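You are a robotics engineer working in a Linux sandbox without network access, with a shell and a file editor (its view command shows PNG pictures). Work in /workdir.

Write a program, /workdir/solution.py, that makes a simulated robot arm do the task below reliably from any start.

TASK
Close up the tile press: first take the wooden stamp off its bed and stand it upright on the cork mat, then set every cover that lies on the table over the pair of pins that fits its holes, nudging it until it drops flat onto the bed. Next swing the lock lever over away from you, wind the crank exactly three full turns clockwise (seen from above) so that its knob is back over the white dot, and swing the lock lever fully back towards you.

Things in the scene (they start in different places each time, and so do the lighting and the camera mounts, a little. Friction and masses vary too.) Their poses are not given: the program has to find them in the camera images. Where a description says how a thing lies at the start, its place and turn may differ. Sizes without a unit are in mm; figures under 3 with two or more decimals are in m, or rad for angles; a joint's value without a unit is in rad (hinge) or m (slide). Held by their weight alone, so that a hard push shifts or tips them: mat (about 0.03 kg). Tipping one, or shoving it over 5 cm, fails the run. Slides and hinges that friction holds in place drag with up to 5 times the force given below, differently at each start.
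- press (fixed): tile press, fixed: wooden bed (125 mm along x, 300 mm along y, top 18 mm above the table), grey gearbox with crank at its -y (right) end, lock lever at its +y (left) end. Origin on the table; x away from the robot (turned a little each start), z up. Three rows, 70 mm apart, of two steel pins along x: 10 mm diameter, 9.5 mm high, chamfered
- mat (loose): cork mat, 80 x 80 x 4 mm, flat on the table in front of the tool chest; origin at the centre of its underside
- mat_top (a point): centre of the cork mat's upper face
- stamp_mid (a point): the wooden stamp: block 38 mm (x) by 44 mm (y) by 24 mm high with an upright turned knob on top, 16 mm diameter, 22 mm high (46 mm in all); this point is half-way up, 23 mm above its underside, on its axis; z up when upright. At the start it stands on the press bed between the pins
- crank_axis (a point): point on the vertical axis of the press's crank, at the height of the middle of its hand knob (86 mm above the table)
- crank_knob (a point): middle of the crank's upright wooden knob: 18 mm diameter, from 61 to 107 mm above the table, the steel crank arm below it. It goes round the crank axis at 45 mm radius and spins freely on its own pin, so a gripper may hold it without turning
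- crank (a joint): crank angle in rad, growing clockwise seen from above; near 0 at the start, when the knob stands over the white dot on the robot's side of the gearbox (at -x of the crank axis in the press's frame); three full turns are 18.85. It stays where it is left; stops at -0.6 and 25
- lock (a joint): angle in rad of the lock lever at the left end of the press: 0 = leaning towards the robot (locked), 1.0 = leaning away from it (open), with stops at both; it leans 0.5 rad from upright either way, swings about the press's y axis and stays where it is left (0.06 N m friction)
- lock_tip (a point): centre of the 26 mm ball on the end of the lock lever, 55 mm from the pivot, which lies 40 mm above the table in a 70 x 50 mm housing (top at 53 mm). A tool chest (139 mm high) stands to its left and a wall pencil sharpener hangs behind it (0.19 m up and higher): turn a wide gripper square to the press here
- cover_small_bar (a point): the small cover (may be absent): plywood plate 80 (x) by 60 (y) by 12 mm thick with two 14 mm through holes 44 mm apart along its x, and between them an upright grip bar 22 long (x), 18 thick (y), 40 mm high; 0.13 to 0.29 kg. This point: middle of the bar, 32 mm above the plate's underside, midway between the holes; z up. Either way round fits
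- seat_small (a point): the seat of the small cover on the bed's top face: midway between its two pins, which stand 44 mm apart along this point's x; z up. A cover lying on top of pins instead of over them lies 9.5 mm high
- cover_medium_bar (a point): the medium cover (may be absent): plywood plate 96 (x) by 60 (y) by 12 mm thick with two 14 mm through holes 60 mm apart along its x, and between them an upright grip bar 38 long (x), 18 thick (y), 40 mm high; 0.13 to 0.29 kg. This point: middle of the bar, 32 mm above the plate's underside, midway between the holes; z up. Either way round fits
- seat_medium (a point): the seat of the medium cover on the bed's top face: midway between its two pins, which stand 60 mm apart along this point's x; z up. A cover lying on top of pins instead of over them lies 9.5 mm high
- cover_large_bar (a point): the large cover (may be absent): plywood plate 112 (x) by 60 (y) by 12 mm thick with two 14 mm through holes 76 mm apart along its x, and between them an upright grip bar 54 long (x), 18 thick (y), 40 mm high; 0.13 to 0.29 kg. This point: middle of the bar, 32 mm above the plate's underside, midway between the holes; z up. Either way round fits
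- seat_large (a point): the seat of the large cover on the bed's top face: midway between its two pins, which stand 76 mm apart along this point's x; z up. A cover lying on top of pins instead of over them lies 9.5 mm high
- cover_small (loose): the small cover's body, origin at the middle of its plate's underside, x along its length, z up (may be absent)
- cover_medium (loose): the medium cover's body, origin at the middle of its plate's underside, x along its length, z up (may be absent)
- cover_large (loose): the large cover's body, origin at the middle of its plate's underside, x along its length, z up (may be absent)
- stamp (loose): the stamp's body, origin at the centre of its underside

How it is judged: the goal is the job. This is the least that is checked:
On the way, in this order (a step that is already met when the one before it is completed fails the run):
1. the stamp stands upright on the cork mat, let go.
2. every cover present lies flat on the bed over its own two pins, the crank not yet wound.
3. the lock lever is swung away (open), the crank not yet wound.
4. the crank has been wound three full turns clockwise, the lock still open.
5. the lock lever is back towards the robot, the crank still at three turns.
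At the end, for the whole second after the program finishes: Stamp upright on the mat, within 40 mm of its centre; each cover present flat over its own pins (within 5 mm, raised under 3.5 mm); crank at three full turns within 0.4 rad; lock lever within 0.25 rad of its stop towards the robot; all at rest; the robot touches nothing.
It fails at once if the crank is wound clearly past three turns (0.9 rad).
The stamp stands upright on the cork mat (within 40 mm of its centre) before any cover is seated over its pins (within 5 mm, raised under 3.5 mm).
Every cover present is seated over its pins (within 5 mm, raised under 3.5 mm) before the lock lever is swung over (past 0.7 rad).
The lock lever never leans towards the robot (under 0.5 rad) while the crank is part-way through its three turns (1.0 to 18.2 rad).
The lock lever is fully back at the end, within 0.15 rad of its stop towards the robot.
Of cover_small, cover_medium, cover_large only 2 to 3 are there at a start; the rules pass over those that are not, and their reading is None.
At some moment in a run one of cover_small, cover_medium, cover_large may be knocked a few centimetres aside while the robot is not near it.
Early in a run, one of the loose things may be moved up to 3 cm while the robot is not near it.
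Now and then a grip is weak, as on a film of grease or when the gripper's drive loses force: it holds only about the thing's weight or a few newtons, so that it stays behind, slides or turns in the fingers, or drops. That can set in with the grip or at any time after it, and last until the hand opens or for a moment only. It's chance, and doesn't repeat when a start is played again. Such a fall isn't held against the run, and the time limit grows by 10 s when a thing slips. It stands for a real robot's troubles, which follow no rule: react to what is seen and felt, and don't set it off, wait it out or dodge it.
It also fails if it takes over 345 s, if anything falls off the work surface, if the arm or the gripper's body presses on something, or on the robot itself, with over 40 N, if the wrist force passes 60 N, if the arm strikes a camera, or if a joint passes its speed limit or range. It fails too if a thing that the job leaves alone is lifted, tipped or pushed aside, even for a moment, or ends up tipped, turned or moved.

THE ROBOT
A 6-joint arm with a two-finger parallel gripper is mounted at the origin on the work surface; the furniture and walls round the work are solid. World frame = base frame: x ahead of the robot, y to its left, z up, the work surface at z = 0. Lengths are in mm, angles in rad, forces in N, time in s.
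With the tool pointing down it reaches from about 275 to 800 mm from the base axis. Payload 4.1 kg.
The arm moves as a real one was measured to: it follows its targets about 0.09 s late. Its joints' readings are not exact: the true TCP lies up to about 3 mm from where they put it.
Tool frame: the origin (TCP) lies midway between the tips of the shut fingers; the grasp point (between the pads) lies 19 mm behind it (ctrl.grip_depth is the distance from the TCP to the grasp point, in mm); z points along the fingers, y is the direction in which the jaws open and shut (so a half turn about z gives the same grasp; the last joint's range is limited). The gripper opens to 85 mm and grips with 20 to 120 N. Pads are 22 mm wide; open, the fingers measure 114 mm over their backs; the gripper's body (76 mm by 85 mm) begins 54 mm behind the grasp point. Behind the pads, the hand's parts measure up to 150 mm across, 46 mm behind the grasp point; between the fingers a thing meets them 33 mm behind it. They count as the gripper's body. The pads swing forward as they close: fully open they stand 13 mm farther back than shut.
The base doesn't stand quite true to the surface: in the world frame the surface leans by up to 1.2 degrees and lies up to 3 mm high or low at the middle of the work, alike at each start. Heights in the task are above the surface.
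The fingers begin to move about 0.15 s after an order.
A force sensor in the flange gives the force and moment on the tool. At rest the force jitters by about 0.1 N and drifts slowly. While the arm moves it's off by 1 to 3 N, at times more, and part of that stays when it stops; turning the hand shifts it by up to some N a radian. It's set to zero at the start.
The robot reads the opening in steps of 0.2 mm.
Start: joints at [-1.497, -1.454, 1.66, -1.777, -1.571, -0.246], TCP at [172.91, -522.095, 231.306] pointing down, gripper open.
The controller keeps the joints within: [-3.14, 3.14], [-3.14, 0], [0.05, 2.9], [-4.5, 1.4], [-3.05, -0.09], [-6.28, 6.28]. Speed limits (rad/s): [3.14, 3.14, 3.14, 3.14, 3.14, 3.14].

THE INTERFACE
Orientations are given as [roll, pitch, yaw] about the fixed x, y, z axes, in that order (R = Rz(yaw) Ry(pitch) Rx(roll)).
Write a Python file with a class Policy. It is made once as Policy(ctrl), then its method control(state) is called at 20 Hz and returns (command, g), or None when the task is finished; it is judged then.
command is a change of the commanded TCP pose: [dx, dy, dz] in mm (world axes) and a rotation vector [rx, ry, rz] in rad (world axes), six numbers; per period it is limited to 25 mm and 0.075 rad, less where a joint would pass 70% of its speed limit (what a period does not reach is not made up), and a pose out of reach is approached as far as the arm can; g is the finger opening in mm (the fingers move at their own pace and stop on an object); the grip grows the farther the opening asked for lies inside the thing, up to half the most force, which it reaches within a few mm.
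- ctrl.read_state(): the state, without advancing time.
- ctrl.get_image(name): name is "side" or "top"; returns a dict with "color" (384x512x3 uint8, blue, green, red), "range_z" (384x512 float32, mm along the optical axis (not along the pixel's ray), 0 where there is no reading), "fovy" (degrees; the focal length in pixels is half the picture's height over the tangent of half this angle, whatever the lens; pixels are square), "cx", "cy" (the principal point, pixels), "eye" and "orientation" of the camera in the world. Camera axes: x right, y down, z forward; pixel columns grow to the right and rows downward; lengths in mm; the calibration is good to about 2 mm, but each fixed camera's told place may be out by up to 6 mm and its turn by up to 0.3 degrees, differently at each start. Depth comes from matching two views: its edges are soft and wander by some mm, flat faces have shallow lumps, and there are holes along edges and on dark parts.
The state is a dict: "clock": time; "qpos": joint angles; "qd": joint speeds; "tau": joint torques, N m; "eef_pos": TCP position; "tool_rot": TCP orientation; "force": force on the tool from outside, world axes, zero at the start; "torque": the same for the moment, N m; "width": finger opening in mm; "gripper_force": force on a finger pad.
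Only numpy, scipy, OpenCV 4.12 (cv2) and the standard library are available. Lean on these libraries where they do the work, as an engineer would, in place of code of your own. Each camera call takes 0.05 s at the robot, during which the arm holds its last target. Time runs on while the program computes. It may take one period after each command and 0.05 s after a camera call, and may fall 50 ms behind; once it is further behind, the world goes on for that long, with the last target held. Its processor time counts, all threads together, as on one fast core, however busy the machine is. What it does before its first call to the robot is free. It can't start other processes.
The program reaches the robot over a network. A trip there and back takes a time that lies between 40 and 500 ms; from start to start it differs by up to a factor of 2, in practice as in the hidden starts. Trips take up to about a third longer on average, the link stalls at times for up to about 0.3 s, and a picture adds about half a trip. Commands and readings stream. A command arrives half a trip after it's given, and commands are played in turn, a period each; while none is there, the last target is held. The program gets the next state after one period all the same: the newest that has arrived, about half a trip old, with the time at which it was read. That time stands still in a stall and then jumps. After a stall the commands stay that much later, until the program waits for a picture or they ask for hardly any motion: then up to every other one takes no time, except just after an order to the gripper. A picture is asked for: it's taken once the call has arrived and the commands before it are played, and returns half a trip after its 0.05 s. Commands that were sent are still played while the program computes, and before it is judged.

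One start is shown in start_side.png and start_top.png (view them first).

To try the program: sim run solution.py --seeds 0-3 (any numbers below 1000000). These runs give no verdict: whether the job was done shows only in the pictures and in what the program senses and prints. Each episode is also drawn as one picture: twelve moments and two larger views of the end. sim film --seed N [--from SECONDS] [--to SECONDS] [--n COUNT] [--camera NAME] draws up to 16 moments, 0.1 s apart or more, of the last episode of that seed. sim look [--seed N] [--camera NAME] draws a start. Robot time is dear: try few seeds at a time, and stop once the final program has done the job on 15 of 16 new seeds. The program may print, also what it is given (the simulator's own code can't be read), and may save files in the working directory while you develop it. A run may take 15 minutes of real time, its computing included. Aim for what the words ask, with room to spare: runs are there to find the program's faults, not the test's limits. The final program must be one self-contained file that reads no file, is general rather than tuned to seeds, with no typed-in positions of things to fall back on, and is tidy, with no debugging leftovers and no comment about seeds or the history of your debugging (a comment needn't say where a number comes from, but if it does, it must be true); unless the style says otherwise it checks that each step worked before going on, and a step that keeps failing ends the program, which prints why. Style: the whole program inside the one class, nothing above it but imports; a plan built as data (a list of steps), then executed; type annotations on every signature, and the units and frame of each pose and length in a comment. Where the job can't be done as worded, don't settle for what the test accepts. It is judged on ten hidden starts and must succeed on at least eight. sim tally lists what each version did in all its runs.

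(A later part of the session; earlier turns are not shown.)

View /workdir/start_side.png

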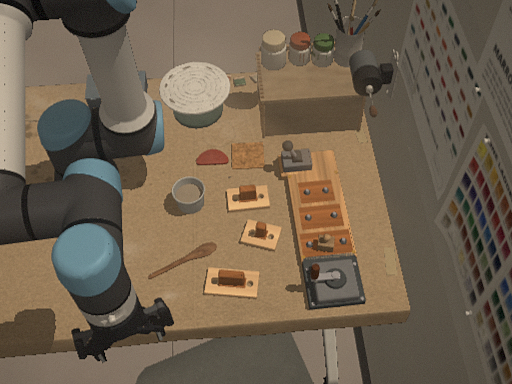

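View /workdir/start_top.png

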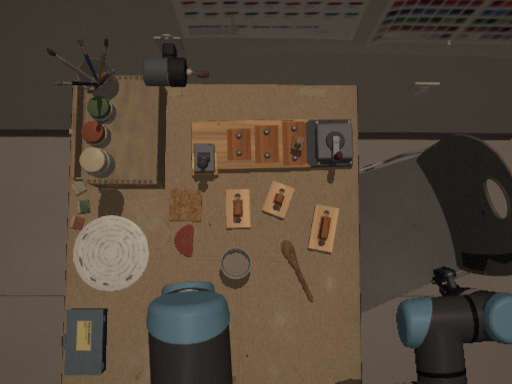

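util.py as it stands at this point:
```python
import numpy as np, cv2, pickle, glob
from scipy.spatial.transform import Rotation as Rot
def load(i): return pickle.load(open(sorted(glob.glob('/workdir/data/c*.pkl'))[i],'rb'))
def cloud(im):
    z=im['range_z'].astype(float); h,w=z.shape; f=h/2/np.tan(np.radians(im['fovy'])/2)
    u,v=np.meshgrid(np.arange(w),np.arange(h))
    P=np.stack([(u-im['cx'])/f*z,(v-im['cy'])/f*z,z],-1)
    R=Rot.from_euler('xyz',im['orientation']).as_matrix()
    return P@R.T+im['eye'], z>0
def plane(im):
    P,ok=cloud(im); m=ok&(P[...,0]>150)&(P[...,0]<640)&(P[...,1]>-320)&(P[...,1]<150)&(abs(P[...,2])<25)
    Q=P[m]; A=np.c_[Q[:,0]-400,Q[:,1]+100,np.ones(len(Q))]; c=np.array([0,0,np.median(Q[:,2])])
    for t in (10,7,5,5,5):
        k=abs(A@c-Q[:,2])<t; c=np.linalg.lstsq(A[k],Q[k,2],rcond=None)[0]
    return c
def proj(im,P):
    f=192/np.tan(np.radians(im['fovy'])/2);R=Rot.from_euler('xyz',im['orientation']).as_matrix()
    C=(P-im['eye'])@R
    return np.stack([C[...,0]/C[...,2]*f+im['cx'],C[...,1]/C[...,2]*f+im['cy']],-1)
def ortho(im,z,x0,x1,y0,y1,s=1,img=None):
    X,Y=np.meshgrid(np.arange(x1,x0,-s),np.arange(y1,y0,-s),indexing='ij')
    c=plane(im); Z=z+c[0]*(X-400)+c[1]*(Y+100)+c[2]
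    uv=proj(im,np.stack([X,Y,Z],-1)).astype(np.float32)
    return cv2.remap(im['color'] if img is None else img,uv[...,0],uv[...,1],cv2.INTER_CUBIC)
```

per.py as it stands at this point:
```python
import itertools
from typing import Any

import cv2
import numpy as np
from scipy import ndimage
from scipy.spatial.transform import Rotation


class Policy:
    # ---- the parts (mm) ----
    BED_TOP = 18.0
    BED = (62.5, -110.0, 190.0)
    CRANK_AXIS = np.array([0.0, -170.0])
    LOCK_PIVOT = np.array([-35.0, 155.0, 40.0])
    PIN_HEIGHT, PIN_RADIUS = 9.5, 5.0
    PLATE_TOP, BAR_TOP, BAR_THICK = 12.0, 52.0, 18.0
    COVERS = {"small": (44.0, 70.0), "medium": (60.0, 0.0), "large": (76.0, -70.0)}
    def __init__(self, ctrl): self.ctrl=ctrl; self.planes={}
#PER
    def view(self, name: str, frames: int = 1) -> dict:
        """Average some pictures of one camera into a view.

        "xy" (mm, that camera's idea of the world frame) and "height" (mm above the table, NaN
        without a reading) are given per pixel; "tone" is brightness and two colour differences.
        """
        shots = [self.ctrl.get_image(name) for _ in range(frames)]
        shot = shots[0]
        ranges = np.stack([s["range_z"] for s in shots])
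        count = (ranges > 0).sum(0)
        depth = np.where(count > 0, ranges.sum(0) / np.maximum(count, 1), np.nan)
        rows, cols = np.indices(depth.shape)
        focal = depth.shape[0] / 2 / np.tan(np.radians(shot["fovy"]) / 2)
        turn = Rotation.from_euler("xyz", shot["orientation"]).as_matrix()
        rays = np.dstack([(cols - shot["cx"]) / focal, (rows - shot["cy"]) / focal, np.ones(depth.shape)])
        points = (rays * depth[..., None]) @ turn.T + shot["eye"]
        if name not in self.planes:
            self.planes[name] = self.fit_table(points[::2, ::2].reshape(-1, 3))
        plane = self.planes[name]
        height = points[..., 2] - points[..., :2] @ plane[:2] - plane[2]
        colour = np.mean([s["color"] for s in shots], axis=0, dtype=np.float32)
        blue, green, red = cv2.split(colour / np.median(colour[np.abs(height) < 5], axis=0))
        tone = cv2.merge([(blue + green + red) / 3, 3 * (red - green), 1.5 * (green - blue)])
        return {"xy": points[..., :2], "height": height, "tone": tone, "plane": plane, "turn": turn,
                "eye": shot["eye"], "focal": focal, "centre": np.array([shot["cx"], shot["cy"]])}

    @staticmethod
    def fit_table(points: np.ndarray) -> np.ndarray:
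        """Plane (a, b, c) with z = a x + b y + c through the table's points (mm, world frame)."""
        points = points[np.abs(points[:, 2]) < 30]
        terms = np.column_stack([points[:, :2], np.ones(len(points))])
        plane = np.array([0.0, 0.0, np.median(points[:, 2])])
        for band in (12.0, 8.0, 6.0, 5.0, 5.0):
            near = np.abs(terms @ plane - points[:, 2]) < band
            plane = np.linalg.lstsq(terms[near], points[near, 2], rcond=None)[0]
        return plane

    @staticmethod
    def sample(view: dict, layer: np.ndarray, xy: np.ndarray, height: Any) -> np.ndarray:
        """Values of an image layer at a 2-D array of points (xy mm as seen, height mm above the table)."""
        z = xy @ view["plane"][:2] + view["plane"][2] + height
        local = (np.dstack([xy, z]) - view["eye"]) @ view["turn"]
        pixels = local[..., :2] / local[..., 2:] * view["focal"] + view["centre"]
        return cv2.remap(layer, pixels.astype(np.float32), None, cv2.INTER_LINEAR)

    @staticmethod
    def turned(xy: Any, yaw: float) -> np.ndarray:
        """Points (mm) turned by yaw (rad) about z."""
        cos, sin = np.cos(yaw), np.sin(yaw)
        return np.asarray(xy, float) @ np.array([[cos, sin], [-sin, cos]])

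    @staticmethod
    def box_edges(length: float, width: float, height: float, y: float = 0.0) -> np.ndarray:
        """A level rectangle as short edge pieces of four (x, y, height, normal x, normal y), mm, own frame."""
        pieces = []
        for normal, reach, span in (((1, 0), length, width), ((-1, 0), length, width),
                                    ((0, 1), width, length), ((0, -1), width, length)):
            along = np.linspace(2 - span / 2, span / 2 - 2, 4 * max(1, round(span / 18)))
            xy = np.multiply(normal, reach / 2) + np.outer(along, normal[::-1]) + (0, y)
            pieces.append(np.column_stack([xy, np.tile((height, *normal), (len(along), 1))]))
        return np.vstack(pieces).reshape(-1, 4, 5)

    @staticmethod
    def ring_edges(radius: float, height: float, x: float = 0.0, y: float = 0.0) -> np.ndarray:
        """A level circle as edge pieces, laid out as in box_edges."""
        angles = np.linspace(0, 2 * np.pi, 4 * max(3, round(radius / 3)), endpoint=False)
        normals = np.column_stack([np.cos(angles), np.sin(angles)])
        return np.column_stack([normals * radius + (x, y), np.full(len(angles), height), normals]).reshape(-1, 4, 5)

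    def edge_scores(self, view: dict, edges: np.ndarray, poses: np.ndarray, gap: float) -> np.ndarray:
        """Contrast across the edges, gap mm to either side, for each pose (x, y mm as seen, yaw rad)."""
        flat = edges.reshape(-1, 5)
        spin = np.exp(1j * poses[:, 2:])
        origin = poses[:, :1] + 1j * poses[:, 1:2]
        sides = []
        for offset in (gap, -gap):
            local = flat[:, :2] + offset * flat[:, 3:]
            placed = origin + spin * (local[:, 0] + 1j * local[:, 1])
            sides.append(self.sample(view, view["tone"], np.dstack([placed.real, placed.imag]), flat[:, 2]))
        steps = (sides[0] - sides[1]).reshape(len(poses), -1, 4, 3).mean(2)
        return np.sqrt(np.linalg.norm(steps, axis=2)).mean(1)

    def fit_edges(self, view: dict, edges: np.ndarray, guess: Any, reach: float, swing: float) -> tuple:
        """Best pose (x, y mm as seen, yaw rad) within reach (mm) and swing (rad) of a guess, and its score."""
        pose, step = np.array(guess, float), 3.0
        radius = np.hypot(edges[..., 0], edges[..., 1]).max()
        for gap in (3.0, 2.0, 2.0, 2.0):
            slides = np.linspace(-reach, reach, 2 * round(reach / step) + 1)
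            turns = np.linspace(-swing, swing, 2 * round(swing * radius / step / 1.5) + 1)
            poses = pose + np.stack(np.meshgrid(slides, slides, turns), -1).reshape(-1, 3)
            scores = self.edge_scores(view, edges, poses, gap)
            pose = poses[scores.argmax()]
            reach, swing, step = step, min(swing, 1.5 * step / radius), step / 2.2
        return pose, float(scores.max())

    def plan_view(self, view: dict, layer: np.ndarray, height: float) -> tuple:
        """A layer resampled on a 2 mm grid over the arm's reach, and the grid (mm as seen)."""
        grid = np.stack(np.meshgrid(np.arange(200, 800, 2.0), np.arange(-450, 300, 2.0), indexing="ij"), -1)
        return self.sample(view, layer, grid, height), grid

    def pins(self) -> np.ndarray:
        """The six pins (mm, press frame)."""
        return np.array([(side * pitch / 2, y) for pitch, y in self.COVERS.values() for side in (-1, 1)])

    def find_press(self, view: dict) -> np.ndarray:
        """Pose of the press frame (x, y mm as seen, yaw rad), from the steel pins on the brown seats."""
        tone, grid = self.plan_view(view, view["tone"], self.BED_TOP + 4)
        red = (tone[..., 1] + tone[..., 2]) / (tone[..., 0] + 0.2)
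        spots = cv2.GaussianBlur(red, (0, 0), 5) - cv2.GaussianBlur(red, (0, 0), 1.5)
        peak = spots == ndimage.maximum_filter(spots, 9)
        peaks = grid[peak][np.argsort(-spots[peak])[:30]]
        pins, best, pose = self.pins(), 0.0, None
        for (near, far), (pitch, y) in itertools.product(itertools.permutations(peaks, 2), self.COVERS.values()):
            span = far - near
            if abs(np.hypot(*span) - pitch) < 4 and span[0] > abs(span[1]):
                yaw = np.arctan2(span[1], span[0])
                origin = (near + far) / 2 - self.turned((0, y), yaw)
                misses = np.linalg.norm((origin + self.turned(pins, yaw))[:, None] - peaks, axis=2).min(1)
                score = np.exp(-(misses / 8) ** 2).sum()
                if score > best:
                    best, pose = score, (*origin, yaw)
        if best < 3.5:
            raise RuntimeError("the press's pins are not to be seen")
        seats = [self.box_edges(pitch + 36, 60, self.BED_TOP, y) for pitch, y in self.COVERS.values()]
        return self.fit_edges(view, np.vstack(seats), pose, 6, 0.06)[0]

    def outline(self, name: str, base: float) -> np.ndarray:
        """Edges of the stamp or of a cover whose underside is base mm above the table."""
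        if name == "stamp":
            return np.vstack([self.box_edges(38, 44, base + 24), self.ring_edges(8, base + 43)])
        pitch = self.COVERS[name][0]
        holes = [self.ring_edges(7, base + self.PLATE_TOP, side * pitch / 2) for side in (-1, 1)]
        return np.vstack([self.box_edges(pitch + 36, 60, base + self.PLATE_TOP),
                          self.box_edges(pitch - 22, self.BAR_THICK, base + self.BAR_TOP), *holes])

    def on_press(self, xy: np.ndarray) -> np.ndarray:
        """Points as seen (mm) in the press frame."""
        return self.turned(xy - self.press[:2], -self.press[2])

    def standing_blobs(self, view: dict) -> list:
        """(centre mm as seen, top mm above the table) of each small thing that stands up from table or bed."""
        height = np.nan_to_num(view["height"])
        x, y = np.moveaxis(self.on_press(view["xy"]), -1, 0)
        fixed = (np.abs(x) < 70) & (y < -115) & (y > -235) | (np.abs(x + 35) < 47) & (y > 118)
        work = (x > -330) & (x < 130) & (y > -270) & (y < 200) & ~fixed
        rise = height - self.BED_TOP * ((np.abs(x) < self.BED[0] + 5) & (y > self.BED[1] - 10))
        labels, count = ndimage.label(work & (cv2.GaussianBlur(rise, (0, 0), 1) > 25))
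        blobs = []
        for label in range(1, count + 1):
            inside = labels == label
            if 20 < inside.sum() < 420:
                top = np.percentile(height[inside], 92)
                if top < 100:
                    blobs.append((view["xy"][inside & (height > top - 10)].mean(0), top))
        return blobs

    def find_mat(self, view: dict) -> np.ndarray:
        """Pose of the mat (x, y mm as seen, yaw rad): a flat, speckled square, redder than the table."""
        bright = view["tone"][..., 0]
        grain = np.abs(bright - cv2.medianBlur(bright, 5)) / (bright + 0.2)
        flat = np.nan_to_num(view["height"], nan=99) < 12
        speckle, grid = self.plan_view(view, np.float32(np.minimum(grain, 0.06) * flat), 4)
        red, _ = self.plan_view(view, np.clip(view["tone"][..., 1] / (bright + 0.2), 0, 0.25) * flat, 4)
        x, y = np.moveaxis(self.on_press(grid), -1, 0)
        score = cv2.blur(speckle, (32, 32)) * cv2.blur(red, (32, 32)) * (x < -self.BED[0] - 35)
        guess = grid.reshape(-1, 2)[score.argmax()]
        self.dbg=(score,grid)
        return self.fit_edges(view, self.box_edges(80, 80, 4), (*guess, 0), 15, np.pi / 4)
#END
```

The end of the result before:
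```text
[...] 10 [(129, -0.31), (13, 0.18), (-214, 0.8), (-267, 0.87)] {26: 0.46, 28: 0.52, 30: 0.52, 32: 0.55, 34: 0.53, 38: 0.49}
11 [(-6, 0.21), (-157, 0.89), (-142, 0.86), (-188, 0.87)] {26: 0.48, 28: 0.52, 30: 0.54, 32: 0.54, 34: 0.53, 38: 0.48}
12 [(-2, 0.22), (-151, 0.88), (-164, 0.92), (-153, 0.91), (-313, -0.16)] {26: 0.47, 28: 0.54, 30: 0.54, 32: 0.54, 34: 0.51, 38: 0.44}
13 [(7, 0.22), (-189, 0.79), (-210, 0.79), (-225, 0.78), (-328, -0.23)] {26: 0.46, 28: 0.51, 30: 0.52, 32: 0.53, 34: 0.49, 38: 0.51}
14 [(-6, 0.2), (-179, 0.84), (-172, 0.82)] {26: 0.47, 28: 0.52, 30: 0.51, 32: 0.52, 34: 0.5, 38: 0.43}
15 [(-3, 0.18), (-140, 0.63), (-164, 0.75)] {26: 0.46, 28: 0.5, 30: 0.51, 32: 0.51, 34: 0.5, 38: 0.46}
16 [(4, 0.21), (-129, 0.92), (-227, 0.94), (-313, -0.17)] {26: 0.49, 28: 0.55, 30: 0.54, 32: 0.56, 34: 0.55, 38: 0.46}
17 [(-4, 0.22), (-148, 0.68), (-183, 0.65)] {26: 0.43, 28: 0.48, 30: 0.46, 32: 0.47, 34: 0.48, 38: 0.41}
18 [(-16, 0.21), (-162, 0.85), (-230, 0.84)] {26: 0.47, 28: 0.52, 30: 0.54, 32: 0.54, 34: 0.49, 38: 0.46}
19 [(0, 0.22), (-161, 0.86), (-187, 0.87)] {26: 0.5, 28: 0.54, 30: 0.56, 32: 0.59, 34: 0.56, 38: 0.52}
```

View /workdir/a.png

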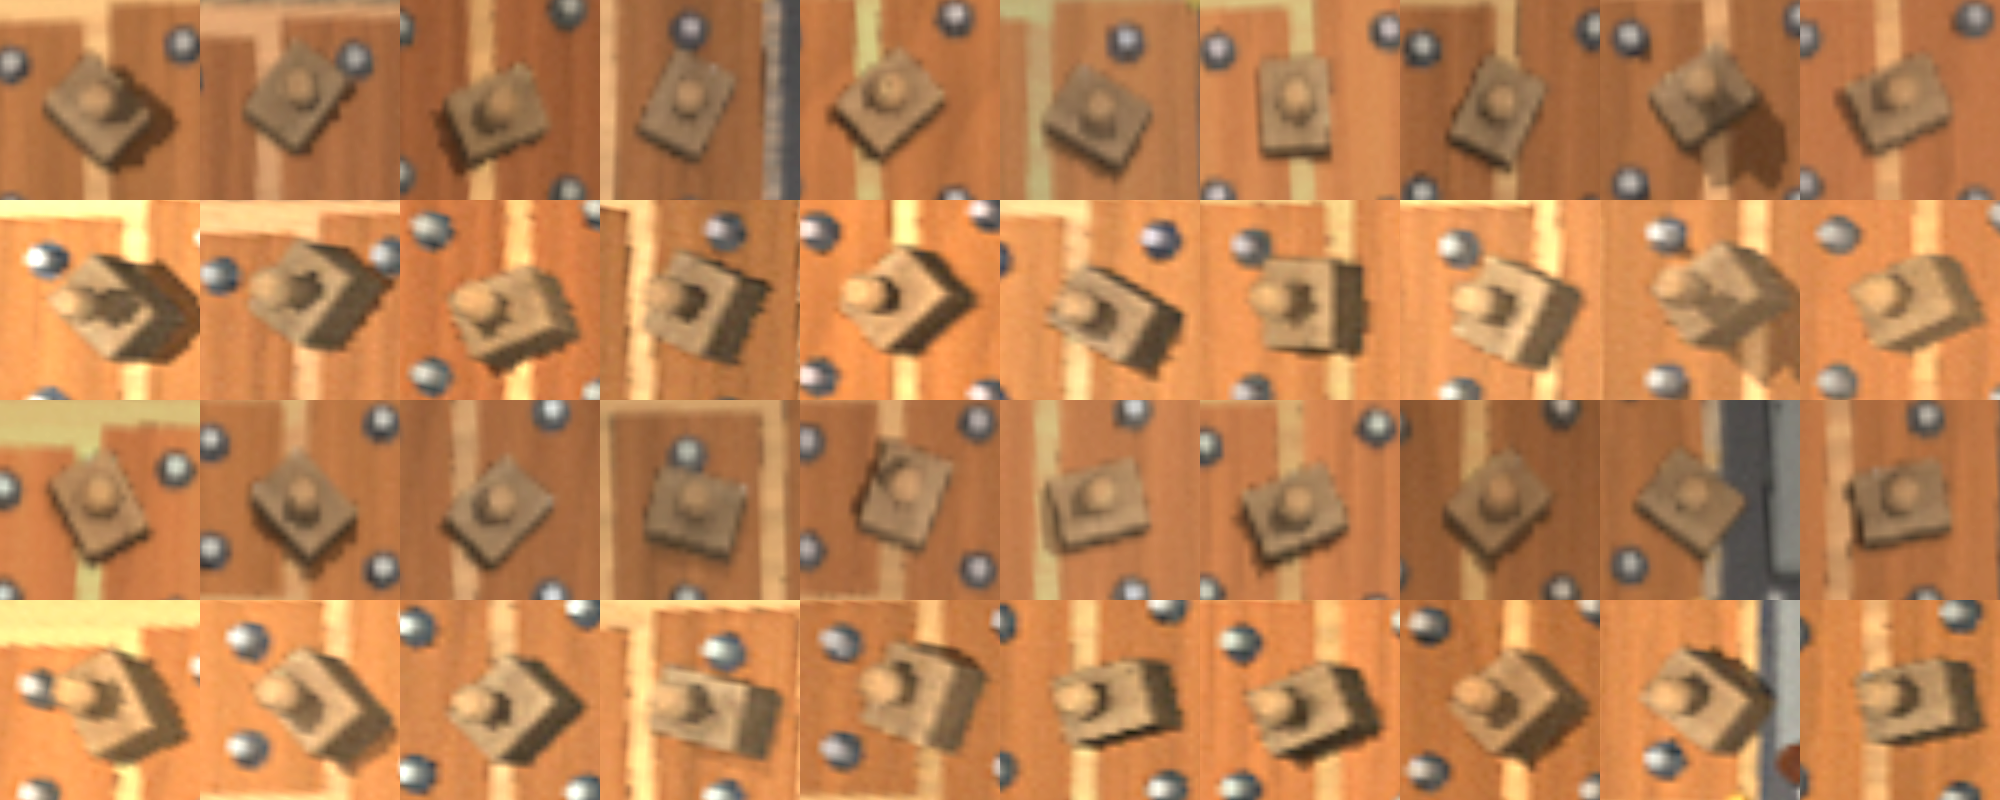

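```bash
cd /workdir; cat > head.txt <<'E'
import itertools
from typing import Any, Generator

import cv2
import numpy as np
from scipy import ndimage
from scipy.spatial.transform import Rotation


class Policy:
    """Closes up the tile press.

    Lengths are in mm, angles in rad, forces in N. Frames:
      world  the robot's base frame, as its own readings give it;
      seen   the world as one camera gives it, which is some mm out (the top camera unless said);
      press  origin between the middle pair of pins, x along the pair, y towards the lock lever.
    A height is measured up from the table. The hand's pose is (x, y, z of the TCP, yaw, lean about
    x, lean about y) in the world; at yaw 0 without lean it points down with its jaws along y.
    Motions are generators that set self.pose and self.opening, and yield once per control period.
    """

    # The press (mm, press frame and heights). Its ends and axes are measured from pictures of it.
    BED_TOP, BED_HALF_WIDTH, BED_ENDS = 18.0, 62.5, (-110.0, 190.0)
    PIN_HEIGHT, PIN_RADIUS = 9.5, 5.0
    CRANK_AXIS, CRANK_RADIUS, KNOB_WIDTH, KNOB_TOP = (0.0, -170.0), 45.0, 18.0, 107.0
    LOCK_PIVOT, LOCK_HEIGHT, LOCK_RADIUS, BALL_WIDTH = (-35.0, 155.0), 40.0, 55.0, 26.0
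    WOUND = 6 * np.pi  # rad, crank angle when done

    # The loose things (mm, heights above their own underside).
    COVERS = {"small": (44.0, 70.0), "medium": (60.0, 0.0), "large": (76.0, -70.0)}  # pin pitch, seat y
    PLATE_TOP, BAR_TOP, BAR_THICK = 12.0, 52.0, 18.0
    STAMP_FACE = (29.0, 36.0)  # top of the block as the cameras show it
    BLOCK_TOP, STAMP_TOP, STAMP_KNOB = 24.0, 46.0, 16.0
    MAT_SIDE, MAT_TOP = 80.0, 4.0

    # Motion.
    PERIOD = 0.05  # s
    HOVER = 135.0  # mm, height of the TCP at which the hand clears everything on the press
    CARRY = 62.0  # mm, height of a carried thing's underside
    TIP_GAP = 3.0  # mm between the fingertips and the plate or block under the part that is gripped
    SQUEEZE = 0.7  # mm; a moderate grip, so that a thing set down early slides in it without harm
    STAGE_X = -135.0  # mm, press frame: a carried cover may turn in front of this line
    NUDGES = ((0, 0), (3, 0), (-3, 0), (0, 3), (0, -3), (6, 0), (-6, 0))  # mm, press frame
    TRIES = 6  # per step of the plan

    def __init__(self, ctrl: Any) -> None:
        self.ctrl = ctrl
        self.state = ctrl.read_state()
        self.pose = np.array([*self.state["eef_pos"], self.state["tool_rot"][2], 0.0, 0.0])  # world
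        self.opening = 50.0  # mm
        self.park = self.pose[:3].copy()  # mm, world: from here the arm hides nothing from the cameras
        self.planes: dict = {}  # camera name -> the table's plane as it sees it
        self.views: dict = {}  # camera name -> its view at the last look
        self.things: dict = {}  # name -> (x, y mm as seen, yaw rad, height mm of what it stands on)
        self.homes: dict = {}  # cover name -> its last pose on the table, laid out as in self.things
        self.felt: set = set()  # steps whose result the hand has felt
        self.press = np.zeros(3)  # x, y mm as seen, yaw rad
        self.mat = np.zeros(2)  # mm as seen
        self.shift = np.zeros(2)  # mm, from seen to world
        self.table = np.zeros(3)  # world: z = a x + b y + c (mm)
        self.crank = 0.0  # rad, clockwise from the white dot
        self.lock = 0.0  # rad, 0 towards the robot
        self.routine = self.run()

    def control(self, state: dict) -> tuple | None:
        """One period: the change of the TCP pose (mm and rotation vector, world) and the opening (mm)."""
        self.state = state
        before = self.pose.copy()
        try:
            next(self.routine)
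        except StopIteration:
            return None
        except RuntimeError as reason:
            print(f"Stopped at {state['clock']:.0f} s: {reason}.")
            return None
        spin = self.attitude(self.pose) * self.attitude(before).inv()
        return np.concatenate([self.pose[:3] - before[:3], spin.as_rotvec()]), self.opening

    # ------------------------------------------------------------------ the plan

    def make_plan(self) -> list:
        """The steps in order, each as (label, action, check, arguments of both)."""
        covers = [name for name in self.COVERS if name in self.things]
        if len(covers) < 2:
            raise RuntimeError("fewer than two covers are to be seen")
        return [
            ("locate the press by touch", self.touch_press, self.press_touched, ()),
            ("stand the stamp on the mat", self.move_stamp, self.stamp_on_mat, ()),
            *[(f"seat the {name} cover", self.seat_cover, self.cover_seated, (name,)) for name in covers],
            ("open the lock", self.swing_lock, self.lock_swung, (1.0,)),
            ("wind the crank", self.wind_crank, self.crank_wound, ()),
            ("close the lock", self.swing_lock, self.lock_swung, (0.0,)),
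        ]

    def run(self) -> Generator:
        """Do the first step whose check fails, look at the result, and so on until all checks pass."""
        self.survey()
        plan = self.make_plan()
        tries = {label: 0 for label, *_ in plan}
        while due := [(label, action, args) for label, action, check, args in plan if not check(*args)]:
            label, action, args = due[0]
            if tries[label] == self.TRIES:
                raise RuntimeError(f"could not {label} in {self.TRIES} tries")
            tries[label] += 1
            trouble = yield from action(*args)
            print(f"{self.state['clock']:5.1f} s  {label}: {trouble or 'carried out'}")
            if trouble or action != self.touch_press:
                yield from self.withdraw()
                self.look()
        print(f"{self.state['clock']:5.1f} s  every step is checked and done")

    # ------------------------------------------------------------------ checks

    def press_touched(self) -> bool:
        return "press" in self.felt

    def stamp_on_mat(self) -> bool:
        stamp = self.things.get("stamp")
        return "stamp" in self.felt and stamp is not None and np.linalg.norm(stamp[:2] - self.mat) < 25

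    def cover_seated(self, name: str) -> bool:
        cover = self.things.get(name)
        seat = (0.0, self.COVERS[name][1])  # mm, press frame
        return name in self.felt and cover is not None and np.linalg.norm(self.on_press(cover[:2]) - seat) < 5

    def lock_swung(self, goal: float) -> bool:
        """Whether the lever is at the stop at goal (rad); opening is over once the crank is wound."""
        return (goal > 0.5 and self.crank_wound()) or (("lock", goal) in self.felt and abs(self.lock - goal) < 0.35)

    def crank_wound(self) -> bool:
        return "crank" in self.felt and abs(self.crank - self.WOUND) < 0.3

    # ------------------------------------------------------------------ actions: each returns its trouble, if any

    def touch_press(self) -> Generator:
        """Feel the bed and one pin from two sides, to tie what is seen to the world frame."""
        stamp = self.on_press(self.located("stamp")[:2])
        pin = max(self.pins()[[0, 4]], key=lambda xy: np.linalg.norm(xy - stamp))  # mm, press frame
        yaw, opening = self.press[2], 34.0
        yield from self.hover(self.press_point(pin, 0), yaw, opening)
        if self.disturbed(self.from_press(pin)):
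            return "something near the pin has moved"
        yield from self.move(self.press_point(pin, self.BED_TOP + 13))
        contact = yield from self.creep((0, 0, -1), 22)
        if contact is None:
            return "the bed was not felt"
        self.table[2] += contact[2] + self.pad_setback(opening) - self.press_point(pin, self.BED_TOP)[2]
        for way, turn in (((0, -np.sign(pin[1])), 0.0), ((-1, 0), -np.pi / 2)):
            start = pin + 2.0 * np.array(way)
            if turn:
                yield from self.move(self.press_point(pin, self.BED_TOP + 14), speed=60)
                yield from self.move(self.press_point(start, self.BED_TOP + 14), yaw + turn)
            yield from self.move(self.press_point(start, self.BED_TOP + 1), speed=60)
            along = self.turned(way, yaw)
            contact = yield from self.creep((*along, 0), 22, force=3.0, lead=1.3)
            if contact is None:
                return "the pin was not felt"
            slack = self.state["width"] / 2 - self.PIN_RADIUS
            self.shift += along * ((contact[:2] - self.press_point(pin, 0)[:2]) @ along - slack)
        yield from self.move(self.press_point(pin, self.BED_TOP + 1), speed=60)
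        yield from self.rise()
        self.felt.add("press")

    def move_stamp(self) -> Generator:
        """Carry the stamp to the mat by its knob, with the jaws along the press's x to clear the chest."""
        self.felt.discard("stamp")
        stamp = self.located("stamp")
        hold = self.BLOCK_TOP + self.TIP_GAP  # mm, TCP above the underside
        trouble = yield from self.pick(stamp, self.press[2] - np.pi / 2, self.BLOCK_TOP, self.STAMP_KNOB, False)
        if trouble:
            return trouble
        via = (-70.0, 70.0)  # mm, press frame: the bed's edge between the covers and the lock lever
        route = [self.press_point(via, self.CARRY + hold)] if stamp[3] == self.BED_TOP else []
        for point in (*route, self.world_point(self.mat, self.CARRY + hold)):
            yield from self.move(point, speed=150)
        return (yield from self.set_down(self.mat, self.MAT_TOP + hold, "stamp"))

    def seat_cover(self, name: str) -> Generator:
        """Bring a cover to its pins and nudge it about until it goes down to the bed."""
        self.felt.discard(name)
        cover = self.located(name)
        seat = np.array([0.0, self.COVERS[name][1]])  # mm, press frame
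        hold = self.PLATE_TOP + self.TIP_GAP  # mm, TCP above the underside
        trouble = yield from self.pick(cover, cover[2], self.PLATE_TOP, self.BAR_THICK, cover[3] > 0)
        if trouble:
            return trouble
        x, y = self.on_press(cover[:2])
        grip_yaw, seat_yaw = self.pose[3], self.nearest_yaw(self.press[2], self.pose[3])
        if x > self.STAGE_X:
            yield from self.move(self.press_point((self.STAGE_X, y), self.CARRY + hold), speed=150)
        stage = self.press_point((self.STAGE_X, seat[1]), self.CARRY + hold)
        yield from self.move(stage, seat_yaw, speed=150)
        yield from self.settle()
        if not self.holding():
            return "it fell from the fingers"
        yield from self.move(self.press_point(seat, self.CARRY - 10 + hold), speed=150)
        yield from self.settle()
        free = self.state["force"].copy()
        for nudge in self.NUDGES:
            if not self.holding():
                return "it fell from the fingers"
            bed = self.press_point(seat + nudge, self.BED_TOP + hold)
            yield from self.move(bed + (0, 0, self.PIN_HEIGHT + 2.5), speed=40)
            contact = yield from self.creep((0, 0, -1), self.PIN_HEIGHT + 7, force=8.0, free=free)
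            raised = None if contact is None else contact[2] - bed[2]  # mm
            if raised is None or raised < 6:
                yield from self.release()
                if raised is None or raised > 3:
                    return "it did not meet the bed where it should"
                self.felt.add(name)
                return None
            yield from self.move(bed + (0, 0, self.PIN_HEIGHT + 2.5), speed=40)
        home = self.homes[name]
        yield from self.move(self.press_point(seat, self.CARRY + hold), speed=100)
        yield from self.move(stage, speed=150)
        yield from self.move(self.world_point(home[:2], self.CARRY + hold), self.nearest_yaw(home[2], grip_yaw), speed=150)
        yield from self.set_down(home[:2], hold, name)
        self.felt.discard(name)
        return "it stayed on top of the pins and was put back for a fresh grip"

    def swing_lock(self, goal: float) -> Generator:
        """Push the lever's ball between the jaws along its arc, up to the stop at goal (rad)."""
        self.felt -= {("lock", 0.0), ("lock", 1.0)}
        yaw = self.nearest_yaw(self.press[2] - np.pi / 2, self.pose[3])
        lean = self.turned((0.42, -0.24), self.press[2])  # rad: wrist away from the chest and the sharpener
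        tip = self.attitude(np.array([0, 0, 0, yaw, *lean])).apply((0, 0, 1))

        def cage(angle: float) -> np.ndarray:
            """Hand pose (world) round the ball at this lever angle (rad)."""
            return np.array([*(self.press_point(*self.ball(angle)) + 7 * tip), yaw, *lean])

        self.opening = self.BALL_WIDTH + 22
        yield from self.move(cage(self.lock)[:3] - 60 * tip, yaw, lean)
        yield from self.move(cage(self.lock)[:3], speed=80)
        yield from self.fingers(self.BALL_WIDTH + 3)
        free = self.state["force"].copy()
        way = 1.0 if goal > 0.5 else -1.0
        near = goal - 0.1 * way
        yield from self.follow(lambda part: cage(self.lock + part * (near - self.lock)), 1.5)
        along = way * (cage(goal + 0.01) - cage(goal - 0.01))[:3] / (0.02 * self.LOCK_RADIUS)
        contact = yield from self.creep(along, 13, force=13.0, lead=1.3, free=free)
        yield from self.move(self.pose[:3] - 2 * along)
        yield from self.fingers(self.BALL_WIDTH + 14)
        yield from self.move(self.pose[:3] - 60 * tip, speed=120)
        if contact is None:
            return "its stop was not felt"
        self.felt.add(("lock", goal))

    def wind_crank(self) -> Generator:
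        """Turn the hand with the crank, so that one pad always drives the knob and the radius stays free.

        The wrist is wound back round the knob after each turn, on the robot's side of the gearbox.
        """
        self.felt.discard("crank")
        height = self.KNOB_TOP - 33  # mm, of the TCP

        def held(angle: float, yaw: float) -> np.ndarray:
            """Hand pose (world) on the knob at this crank angle (rad)."""
            return np.array([*self.press_point(self.knob(angle), height), yaw, 0.0, 0.0])

        yaw = self.nearest_yaw(self.press[2] - self.crank, np.pi)
        yield from self.hover(held(self.crank, yaw)[:3], yaw, self.KNOB_WIDTH + 24)
        yield from self.move(held(self.crank, yaw)[:3], speed=80)
        while "crank" not in self.felt:
            start = self.crank
            end = min(self.WOUND, 2 * np.pi * np.floor(start / (2 * np.pi) + 1.15))
            yaw = self.nearest_yaw(self.press[2] - start, np.pi)
            yield from self.move(held(start, yaw)[:3], yaw)
            yield from self.fingers(self.KNOB_WIDTH - 0.4)
            if not self.holding():
                yield from self.release()
                return "the knob was missed"
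            stroke = self.follow(lambda part: held(start + part * (end - start), yaw - part * (end - start)),
                                 abs(end - start) / 1.1 + 0.3)
            for _ in itertools.chain(stroke, self.settle()):
                if abs(self.state["width"] - self.KNOB_WIDTH) > 8 or not self.holding() and self.state["width"] < self.KNOB_WIDTH - 0.2:
                    yield from self.release()
                    return "the knob got out of the fingers"
                self.crank = start + yaw - self.pose[3]
                yield
            self.crank = end
            yield from self.release()
            if end == self.WOUND:
                self.felt.add("crank")

    # ------------------------------------------------------------------ picking and placing

    def pick(self, thing: np.ndarray, yaw: float, shoulder: float, width: float, unsure: bool) -> Generator:
        """Grip the part (width mm) that stands on a thing's shoulder (mm above its underside) and lift it.

        If its height is unsure, the shoulder is felt for. Returns the trouble, if any.
        """
        opening = width + 28
        grip = self.world_point(thing[:2], thing[3] + shoulder + self.TIP_GAP)
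        yield from self.hover(grip, self.nearest_yaw(yaw, np.clip(self.pose[3], -1, 1)), opening)
        if self.disturbed(thing[:2]):
            return "it has moved since the last look"
        if unsure:
            yield from self.move(grip + (0, 0, 16), speed=60)
            contact = yield from self.creep((0, 0, -1), 40)
            if contact is not None:
                grip[2] = contact[2] + self.pad_setback(opening) + self.TIP_GAP
        yield from self.move(grip, speed=120)
        yield from self.fingers(width - self.SQUEEZE)
        if not self.holding() or self.state["width"] > width + 3:
            yield from self.release()
            return "the grip missed"
        yield from self.move(self.world_point(thing[:2], self.CARRY + shoulder + self.TIP_GAP), speed=100)
        yield from self.settle()
        return None if self.holding() else "it stayed behind"

    def set_down(self, xy: np.ndarray, height: float, name: str) -> Generator:
        """Lower what is held at xy (mm as seen) until it stands, with the TCP near height (mm); let go."""
        yield from self.settle()
        if not self.holding():
            return "it fell from the fingers"
        free = self.state["force"].copy()
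        yield from self.move(self.world_point(xy, height + 4), speed=40)
        contact = yield from self.creep((0, 0, -1), 10, free=free)
        stands = contact is not None and self.holding()
        yield from self.release()
        if not stands:
            return "it was not felt to stand"
        self.felt.add(name)

    def holding(self) -> bool:
        return self.state["gripper_force"] > 0.1

    def release(self) -> Generator:
        yield from self.fingers(self.state["width"] + 18)

    @staticmethod
    def pad_setback(opening: float) -> float:
        """How far (mm) the fingertips stand behind the TCP at this opening (mm)."""
        return 13.0 * (opening / 85.0) ** 2.7

    # ------------------------------------------------------------------ motion

    @staticmethod
    def attitude(pose: np.ndarray) -> Rotation:
        """Orientation (world) of a hand pose."""
        return Rotation.from_rotvec((*pose[4:], 0.0)) * Rotation.from_euler("xyz", (np.pi, 0.0, pose[3]))

    @staticmethod
    def nearest_yaw(yaw: float, reference: float) -> float:
        """The yaw (rad) that gives the same grasp and is nearest to the reference."""
        return reference + (yaw - reference + np.pi / 2) % np.pi - np.pi / 2

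    def follow(self, path: Any, duration: float) -> Generator:
        """Run through the hand poses path(0..1) in duration (s), easing in and out."""
        count = int(np.ceil(duration / self.PERIOD))
        ticks = np.arange(count) + 0.5
        pace = np.sin(np.pi / 2 * np.minimum(np.minimum(ticks, count - ticks) / 8, 1))
        for part in np.cumsum(pace) / pace.sum():
            self.pose = path(part)
            yield

    def move(self, point: np.ndarray, yaw: float | None = None, lean: Any = None, speed: float = 380.0) -> Generator:
        """Straight move of the TCP to point (mm, world) at up to speed (mm/s); yaw and lean stay unless given."""
        start = self.pose
        goal = np.array([*point, start[3] if yaw is None else yaw, *(start[4:] if lean is None else lean)])
        change = goal - start
        cruise = max(np.linalg.norm(change[:3]) / speed, np.linalg.norm(change[3:]) / 1.25)
        yield from self.follow(lambda part: start + part * change, cruise + 0.3)

    def settle(self) -> Generator:
        """Wait until the readings show the arm at its commanded pose, or held off it by a contact."""
        for _ in range(30):
            yield
            turn = Rotation.from_euler("xyz", self.state["tool_rot"]) * self.attitude(self.pose).inv()
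            if np.linalg.norm(self.state["eef_pos"] - self.pose[:3]) < 0.4 and turn.magnitude() < 0.005:
                break
        yield

    def fingers(self, opening: float) -> Generator:
        """Set the opening (mm) and wait until the fingers have reached it or stopped on something."""
        self.opening = min(opening, 85.0)
        for _ in range(40):
            yield
            if self.state["width"] - self.opening < 1.5 and self.opening - self.state["width"] < 0.6:
                break
        for _ in range(4):
            yield

    def creep(self, along: Any, reach: float, force: float = 4.0, lead: float = 0.9,
              free: np.ndarray | None = None) -> Generator:
        """Feel along a unit vector (world) for up to reach (mm); return the TCP (mm, world) at contact, or None.

        The command never runs more than lead (mm) ahead of the reading, which bounds the force
        however late the readings come. free is the force reading (N, world) without contact.
        """
        yield from self.settle()
        along, start, gone = np.asarray(along, float), self.pose.copy(), 0.0
        free = self.state["force"].copy() if free is None else free
        for _ in range(int(reach * 20) + 40):
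            reached = (self.state["eef_pos"] - start[:3]) @ along
            if (free - self.state["force"]) @ along > force:
                contact = self.state["eef_pos"].copy()
                self.pose = start + (*(along * reached), 0, 0, 0)
                yield
                return contact
            if reached > reach:
                break
            gone = max(gone, min(gone + 0.25, reached + lead))
            self.pose = start + (*(along * gone), 0, 0, 0)
            yield
        return None

    def hover(self, point: np.ndarray, yaw: float, opening: float) -> Generator:
        """Come to rest high above point (mm, world) with this yaw (rad) and opening (mm)."""
        self.opening = opening
        yield from self.move(np.array([*point[:2], self.HOVER]), yaw, (0.0, 0.0))
        yield from self.settle()

    def rise(self) -> Generator:
        if self.pose[2] < self.HOVER:
            yield from self.move(np.array([*self.pose[:2], self.HOVER]), speed=200)

    def withdraw(self) -> Generator:
        """Open the hand and take it up and out of the cameras' way."""
        if self.opening < 25:
            yield from self.release()
        yield from self.rise()
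        yield from self.move(self.park, lean=(0.0, 0.0))

    # ------------------------------------------------------------------ frames

    @staticmethod
    def turned(xy: Any, yaw: float) -> np.ndarray:
        """Points (mm) turned by yaw (rad) about z."""
        cos, sin = np.cos(yaw), np.sin(yaw)
        return np.asarray(xy, float) @ np.array([[cos, sin], [-sin, cos]])

    def on_press(self, xy: np.ndarray) -> np.ndarray:
        """Points as seen (mm) in the press frame."""
        return self.turned(xy - self.press[:2], -self.press[2])

    def from_press(self, xy: Any) -> np.ndarray:
        """Points in the press frame (mm) as seen."""
        return self.press[:2] + self.turned(xy, self.press[2])

    def world_point(self, xy: np.ndarray, height: float) -> np.ndarray:
        """World point (mm) for a place as seen and a height (mm)."""
        xy = xy + self.shift
        return np.array([*xy, xy @ self.table[:2] + self.table[2] + height])

    def press_point(self, xy: Any, height: float) -> np.ndarray:
        """World point (mm) for a place in the press frame and a height (mm)."""
        return self.world_point(self.from_press(xy), height)

    def pins(self) -> np.ndarray:
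        """The six pins (mm, press frame), row by row, the robot's side first."""
        return np.array([(side * pitch / 2, y) for pitch, y in self.COVERS.values() for side in (-1, 1)])

    def knob(self, angle: float) -> np.ndarray:
        """The crank's knob (mm, press frame) at this crank angle (rad)."""
        return self.CRANK_AXIS + self.turned((-self.CRANK_RADIUS, 0), -angle)

    def ball(self, angle: float) -> tuple:
        """The lever's ball (mm, press frame) and its height (mm) at this lever angle (rad)."""
        return (np.add(self.LOCK_PIVOT, (self.LOCK_RADIUS * np.sin(angle - 0.5), 0)),
                self.LOCK_HEIGHT + self.LOCK_RADIUS * np.cos(angle - 0.5))

    # ------------------------------------------------------------------ finding things

    def survey(self) -> None:
        """First look: find the press, and take the mean of both cameras as the world until it is touched."""
        self.views = {"top": self.view("top", 3), "side": self.view("side", 2)}
        self.press = self.find_press(self.views["top"])
        self.shift = (self.find_press(self.views["side"]) - self.press)[:2] / 2
        self.table = (self.planes["top"] + self.planes["side"]) / 2
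        self.read_scene()

    def look(self) -> None:
        self.views = {"side": self.view("side", 1), "top": self.view("top", 2)}
        self.read_scene()

    def read_scene(self) -> None:
        """Update the mat, the loose things, the crank and the lever from the top view."""
        view = self.views["top"]
        self.mat = self.find_mat(view)
        self.things = self.find_things(view)
        self.homes.update({name: thing for name, thing in self.things.items() if thing[3] == 0})
        angles = self.crank + np.linspace(-np.pi, np.pi, 181)
        self.crank = self.find_peak(view, angles, [(self.knob(angle), self.KNOB_TOP - 5) for angle in angles])
        angles = np.linspace(-0.3, 1.3, 81)
        self.lock = float(np.clip(self.find_peak(view, angles, [self.ball(angle) for angle in angles]), 0, 1))

    def located(self, name: str) -> np.ndarray:
        """A loose thing's entry in self.things, after further looks if the last one missed it."""
        for _ in range(2):
            if name not in self.things:
                self.look()
        if name not in self.things:
            raise RuntimeError(f"the {name if name == 'stamp' else name + ' cover'} is not seen standing upright")
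        return self.things[name]

    def disturbed(self, xy: np.ndarray) -> bool:
        """Whether heights round xy (mm as seen) differ from the last look, seen from the side under the hand."""
        before, now = self.views["side"], self.view("side", 1)
        hidden = ndimage.binary_dilation(now["height"] > 85, iterations=5)
        near = np.linalg.norm(before["xy"] - xy, axis=2) < 60
        changed = near & ~hidden & (np.abs(now["height"] - before["height"]) > 15)
        self.dbg=(changed.sum(),ndimage.binary_opening(changed, np.ones((2, 2))).sum())
        return ndimage.binary_opening(changed, np.ones((2, 2))).sum() > 25

    def find_peak(self, view: dict, angles: np.ndarray, track: list) -> float:
        """The angle (rad) at which something tall stands on a track of (mm in the press frame, height mm)."""
        tall = np.float32(np.clip(np.nan_to_num(view["height"], nan=80) - 70, 0, 20))
        places, heights = zip(*track)
        profile = self.sample(view, cv2.GaussianBlur(tall, (0, 0), 2), self.from_press([places]), np.array(heights))[0]
        return float(angles[profile > 0.7 * profile.max()].mean())

    def find_things(self, view: dict) -> dict:
        """The stamp and the covers, told apart by the colour of their tops and by their outlines."""
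        found: dict = {}
        bars = []
        for centre, top in self.standing_blobs(view):
            patch = centre + np.stack(np.meshgrid(*[np.linspace(-5, 5, 5)] * 2), -1)
            bright, red, _ = self.sample(view, view["tone"], patch, top).mean((0, 1))
            if red > 0.42 * bright:
                bars.append((centre, top))
            elif red > 0.05 * bright:
                base = self.support(centre)
                pose, score = self.fit_edges(view, self.outline("stamp", base), (*centre, 0), 3, np.pi / 2)
                if score > found.get("stamp", (0.35,))[0]:
                    found["stamp"] = (score, np.append(pose, base))
        fits = []
        for (index, (centre, top)), name in itertools.product(enumerate(bars), self.COVERS):
            base = self.support(centre, 25.0)
            if base == 0 and top > self.BAR_TOP + 6:
                base = top - self.BAR_TOP
            pose, score = self.fit_edges(view, self.outline(name, base), (*centre, 0), 6, np.pi / 2)
            fits.append((score, index, name, np.append(pose, base)))
        taken = set()
        for score, index, name, pose in sorted(fits, key=lambda fit: -fit[0]):
            if index not in taken and name not in found and (not self.homes or name in self.homes):
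                taken.add(index)
                found[name] = (score, pose)
        return {name: pose for name, (_, pose) in found.items()}

    def support(self, xy: np.ndarray, overhang: float = 0.0) -> float:
        """Height (mm) of what lies under a thing at xy (mm as seen) that reaches overhang (mm) farther."""
        x, y = self.on_press(xy)
        if abs(x) < self.BED_HALF_WIDTH + overhang and self.BED_ENDS[0] - 10 < y < self.BED_ENDS[1]:
            return self.BED_TOP
        return self.MAT_TOP if np.linalg.norm(xy - self.mat) < self.MAT_SIDE / 2 else 0.0

    def outline(self, name: str, base: float) -> np.ndarray:
        """Edges (own frame) of the stamp or of a cover whose underside is at height base (mm)."""
        if name == "stamp":
            return np.vstack([self.box_edges(*self.STAMP_FACE, base + self.BLOCK_TOP),
                              self.ring_edges(self.STAMP_KNOB / 2, base + self.STAMP_TOP - 5)])
        pitch = self.COVERS[name][0]
        holes = [self.ring_edges(7, base + self.PLATE_TOP, side * pitch / 2) for side in (-1, 1)]
        return np.vstack([self.box_edges(pitch + 36, 60, base + self.PLATE_TOP),
                          self.box_edges(pitch - 22, self.BAR_THICK, base + self.BAR_TOP), *holes])

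E
python3 - <<'E'
import re
per=open('per.py').read()
def fn(name):
    m=re.search(r'((?:    @staticmethod\n)?    def %s\(.*?)(?=\n    @staticmethod|\n    def |\n#END)'%name,per,re.S); return m.group(1).rstrip()+'\n\n'
t=open('head.txt').read()
for n in('standing_blobs','find_mat','find_press'): t+=fn(n)
t+='    # ------------------------------------------------------------------ pictures\n\n'
for n in('view','fit_table','sample','plan_view','box_edges','ring_edges','edge_scores','fit_edges'): t+=fn(n)
t=t.replace('self.BED[0]','self.BED_HALF_WIDTH').replace('self.BED[1]','self.BED_ENDS[0]').replace("        self.dbg=(score,grid)\n","")
t=t.replace("self.box_edges(80, 80, 4), (*guess, 0), 15, np.pi / 4)","self.box_edges(self.MAT_SIDE, self.MAT_SIDE, self.MAT_TOP), (*guess, 0), 15, np.pi / 4)[0][:2]").replace("Pose of the mat (x, y mm as seen, yaw rad)","Centre of the mat (mm as seen)")
t=t.replace("(x > -330) & (x < 130) & (y > -270)","(x > -400) & (x < 100) & (y > -270)")
open('solution.py','w').write(t.rstrip()+'\n')
E
cat > wrap.txt <<'E'

Base=Policy
import pickle,os,time
class Policy(Base):
    def __init__(s,ctrl):
        super().__init__(ctrl); s.id='%d'%(time.time_ns()//1000%10**9); os.makedirs('/workdir/logs',exist_ok=True)
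        s.f=open(f'/workdir/logs/{s.id}.txt','w'); print('log',s.id); s.k=0; s.tag='-'
        g=ctrl.get_image
        class C:
            def get_image(_,n):
                im=g(n); s.shots.append((n,im)); return im
        s.ctrl=C(); s.shots=[]
    def control(s,st):
        r=super().control(st)
        print(s.tag,' '.join('%.2f'%x for x in (st['clock'],*s.pose[:4],s.opening,*st['eef_pos'],st['width'],st['gripper_force'],*st['force'],st['qpos'][5])),file=s.f,flush=True)
        return r
    def read_scene(s):
        super().read_scene(); pickle.dump(s.shots,open(f'/workdir/logs/{s.id}_{s.k}.pkl','wb')); s.shots=[]; s.k+=1
        np.set_printoptions(precision=1,suppress=True)
        print('     look',s.k-1,'mat',s.on_press(s.mat),*[f'{n[:3]} {np.r_[s.on_press(t[:2]),np.degrees(t[2]-s.press[2]),t[3]]}' for n,t in s.things.items()],'crank %.2f lock %.2f'%(s.crank,s.lock))
    def disturbed(s,xy):
        r=super().disturbed(xy); print('     dist',*getattr(s,'dbg',()),r); return r
    def creep(s,along,*a,**k):
        s.tag='creep'; p=s.pose[:3].copy(); t=s.state['clock']
        r=yield from super().creep(along,*a,**k); s.tag='-'
        print('     creep',np.round(along,1),None if r is None else round((r-p)@along,2),'of',a[0],'t %.1f-%.1f'%(t,s.state['clock']),'gf %.1f'%s.state['gripper_force']); return r
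    def touch_press(s):
        a,b=s.shift.copy(),s.table[2]; r=yield from super().touch_press(); print('     press',s.press,'shift',a,s.shift,'dz %.1f'%(s.table[2]-b),'slope',np.degrees(s.table[:2]).round(2).tolist()); return r
E
cat > dev.sh <<'E'
cd /workdir; cat solution.py wrap.txt $2 > dev.py; sim run dev.py --seeds $1
E
cat > t4.py <<'E'
from util import *
from solution import Policy
np.set_printoptions(suppress=True,precision=1)
class C:
    def __init__(s,d): s.d=d; s.k=0
    def read_state(s): return s.d['state']
    def get_image(s,n): s.k+=1; return s.d[n+str(s.k%2)]
for i in range(20):
    p=Policy(C(load(i))); p.survey(); print(i,{k:np.r_[p.on_press(v[:2]),v[3]] for k,v in p.things.items()},round(p.crank,2),round(p.lock,2))
E
python3 t4.py | sed 's/array//g'
```

```text
0 {'stamp': ([  8.4, -34.1,  18. ]), 'medium': ([-209.1, -199.5,    0. ]), 'large': ([-191.5,  -66.4,    0. ])} 0.0 0.08
1 {'stamp': ([ 17.4, -45.9,  18. ]), 'medium': ([-142.1,   24.8,    0. ]), 'large': ([-157.8,  -95.3,    0. ]), 'small': ([-219.9, -198.4,    0. ])} 0.03 0.11
2 {'stamp': ([ -9.2, -41. ,  18. ]), 'medium': ([-130.8,  -84.5,    0. ]), 'small': ([-142.2,   41.3,    0. ])} -0.09 0.07
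3 {'stamp': ([  2.9, -67.3,  18. ]), 'large': ([-225.7, -162.8,    0. ]), 'small': ([-150.7,  -75. ,    0. ])} -0.07 0.07
4 {'stamp': ([  0.9, -42.7,  18. ]), 'large': ([-229. , -203.9,    0. ]), 'medium': ([-197.5,   -6.4,    0. ]), 'small': ([-134.4, -105.7,    0. ])} 0.0 0.09
5 {'stamp': ([  3.7, -60.3,  18. ]), 'small': ([-166.2,  -55. ,    0. ]), 'medium': ([-240. , -177.6,    0. ])} -0.03 0.1
6 {'stamp': ([  5.2, -31.3,  18. ]), 'medium': ([-200.4, -188.8,    0. ]), 'large': ([-178.9,   40. ,    0. ]), 'small': ([-174.4,  -71.6,    0. ])} -0.05 0.17
7 {'stamp': ([ -1.4, -29.4,  18. ]), 'medium': ([-143.2,   53.2,    0. ]), 'small': ([-249.1, -160.9,    0. ])} 0.12 0.02
8 {'stamp': ([  1.1, -28.7,  18. ]), 'medium': ([-159.9, -167.7,    0. ]), 'large': ([-181.1,   26.4,    0. ]), 'small': ([-173.1,  -69.5,    0. ])} 0.14 0.07
9 {'stamp': ([ -0.9, -39.4,  18. ]), 'small': ([-180.7, -176.4,    0. ]), 'large': ([-197.5,  -60. ,    0. ]), 'medium': ([-171.1,   49.1,    0. ])} 0.03 0.06
10 {'stamp': ([11.7, 32.2, 18. ]), 'small': ([-216.1,  -20.5,    0. ]), 'medium': ([-269.1, -150.4,    0. ])} 0.02 0.18
11 {'stamp': ([-8.3, 33.9, 18. ]), 'large': ([-156.5, -117.9,    0. ]), 'medium': ([-186.9,   74.9,    0. ]), 'small': ([-142.9,  -21.3,    0. ])} -0.05 0.02
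12 {'stamp': ([ -6.3, -49.8,  18. ]), 'medium': ([-153.1, -189.8,    0. ]), 'large': ([-163.6,  -75.9,    0. ]), 'small': ([-152.8,   37.3,    0. ])} 0.07 0.07
13 {'stamp': ([ 1.1, -3.2, 18. ]), 'large': ([-223.6, -201.5,    0. ]), 'medium': ([-185.3,   47.2,    0. ]), 'small': ([-210.2,  -77.2,    0. ])} 0.1 0.09
14 {'stamp': ([-2.7, 28.7, 18. ]), 'large': ([-181.1, -109.8,    0. ]), 'small': ([-174.8,   42.3,    0. ])} 0.09 0.08
15 {'stamp': ([ -5.5, -56.9,  18. ]), 'large': ([-142.9, -142.3,    0. ]), 'medium': ([-163.8,    3.8,    0. ])} 0.03 0.05
16 {'stamp': ([  0.9, -35.4,  18. ]), 'large': ([-226.3, -162.4,    0. ]), 'medium': ([-128.8,  -10.8,    0. ])} -0.03 0.12
17 {'stamp': ([ -3.3, -42.6,  18. ]), 'medium': ([-184.6, -134.3,    0. ]), 'small': ([-146.5,    8.9,    0. ])} 0.07 0.17
18 {'stamp': ([-17.5, -92.8,  18. ]), 'medium': ([-165. ,  -61.5,    0. ]), 'small': ([-233.9, -172.4,    0. ])} 0.07 0.03
19 {'stamp': ([ -1.6, -60.5,  18. ]), 'large': ([-158.9,  -46.8,    0. ]), 'small': ([-187. , -186.3,    0. ])} 0.07 0.05
```

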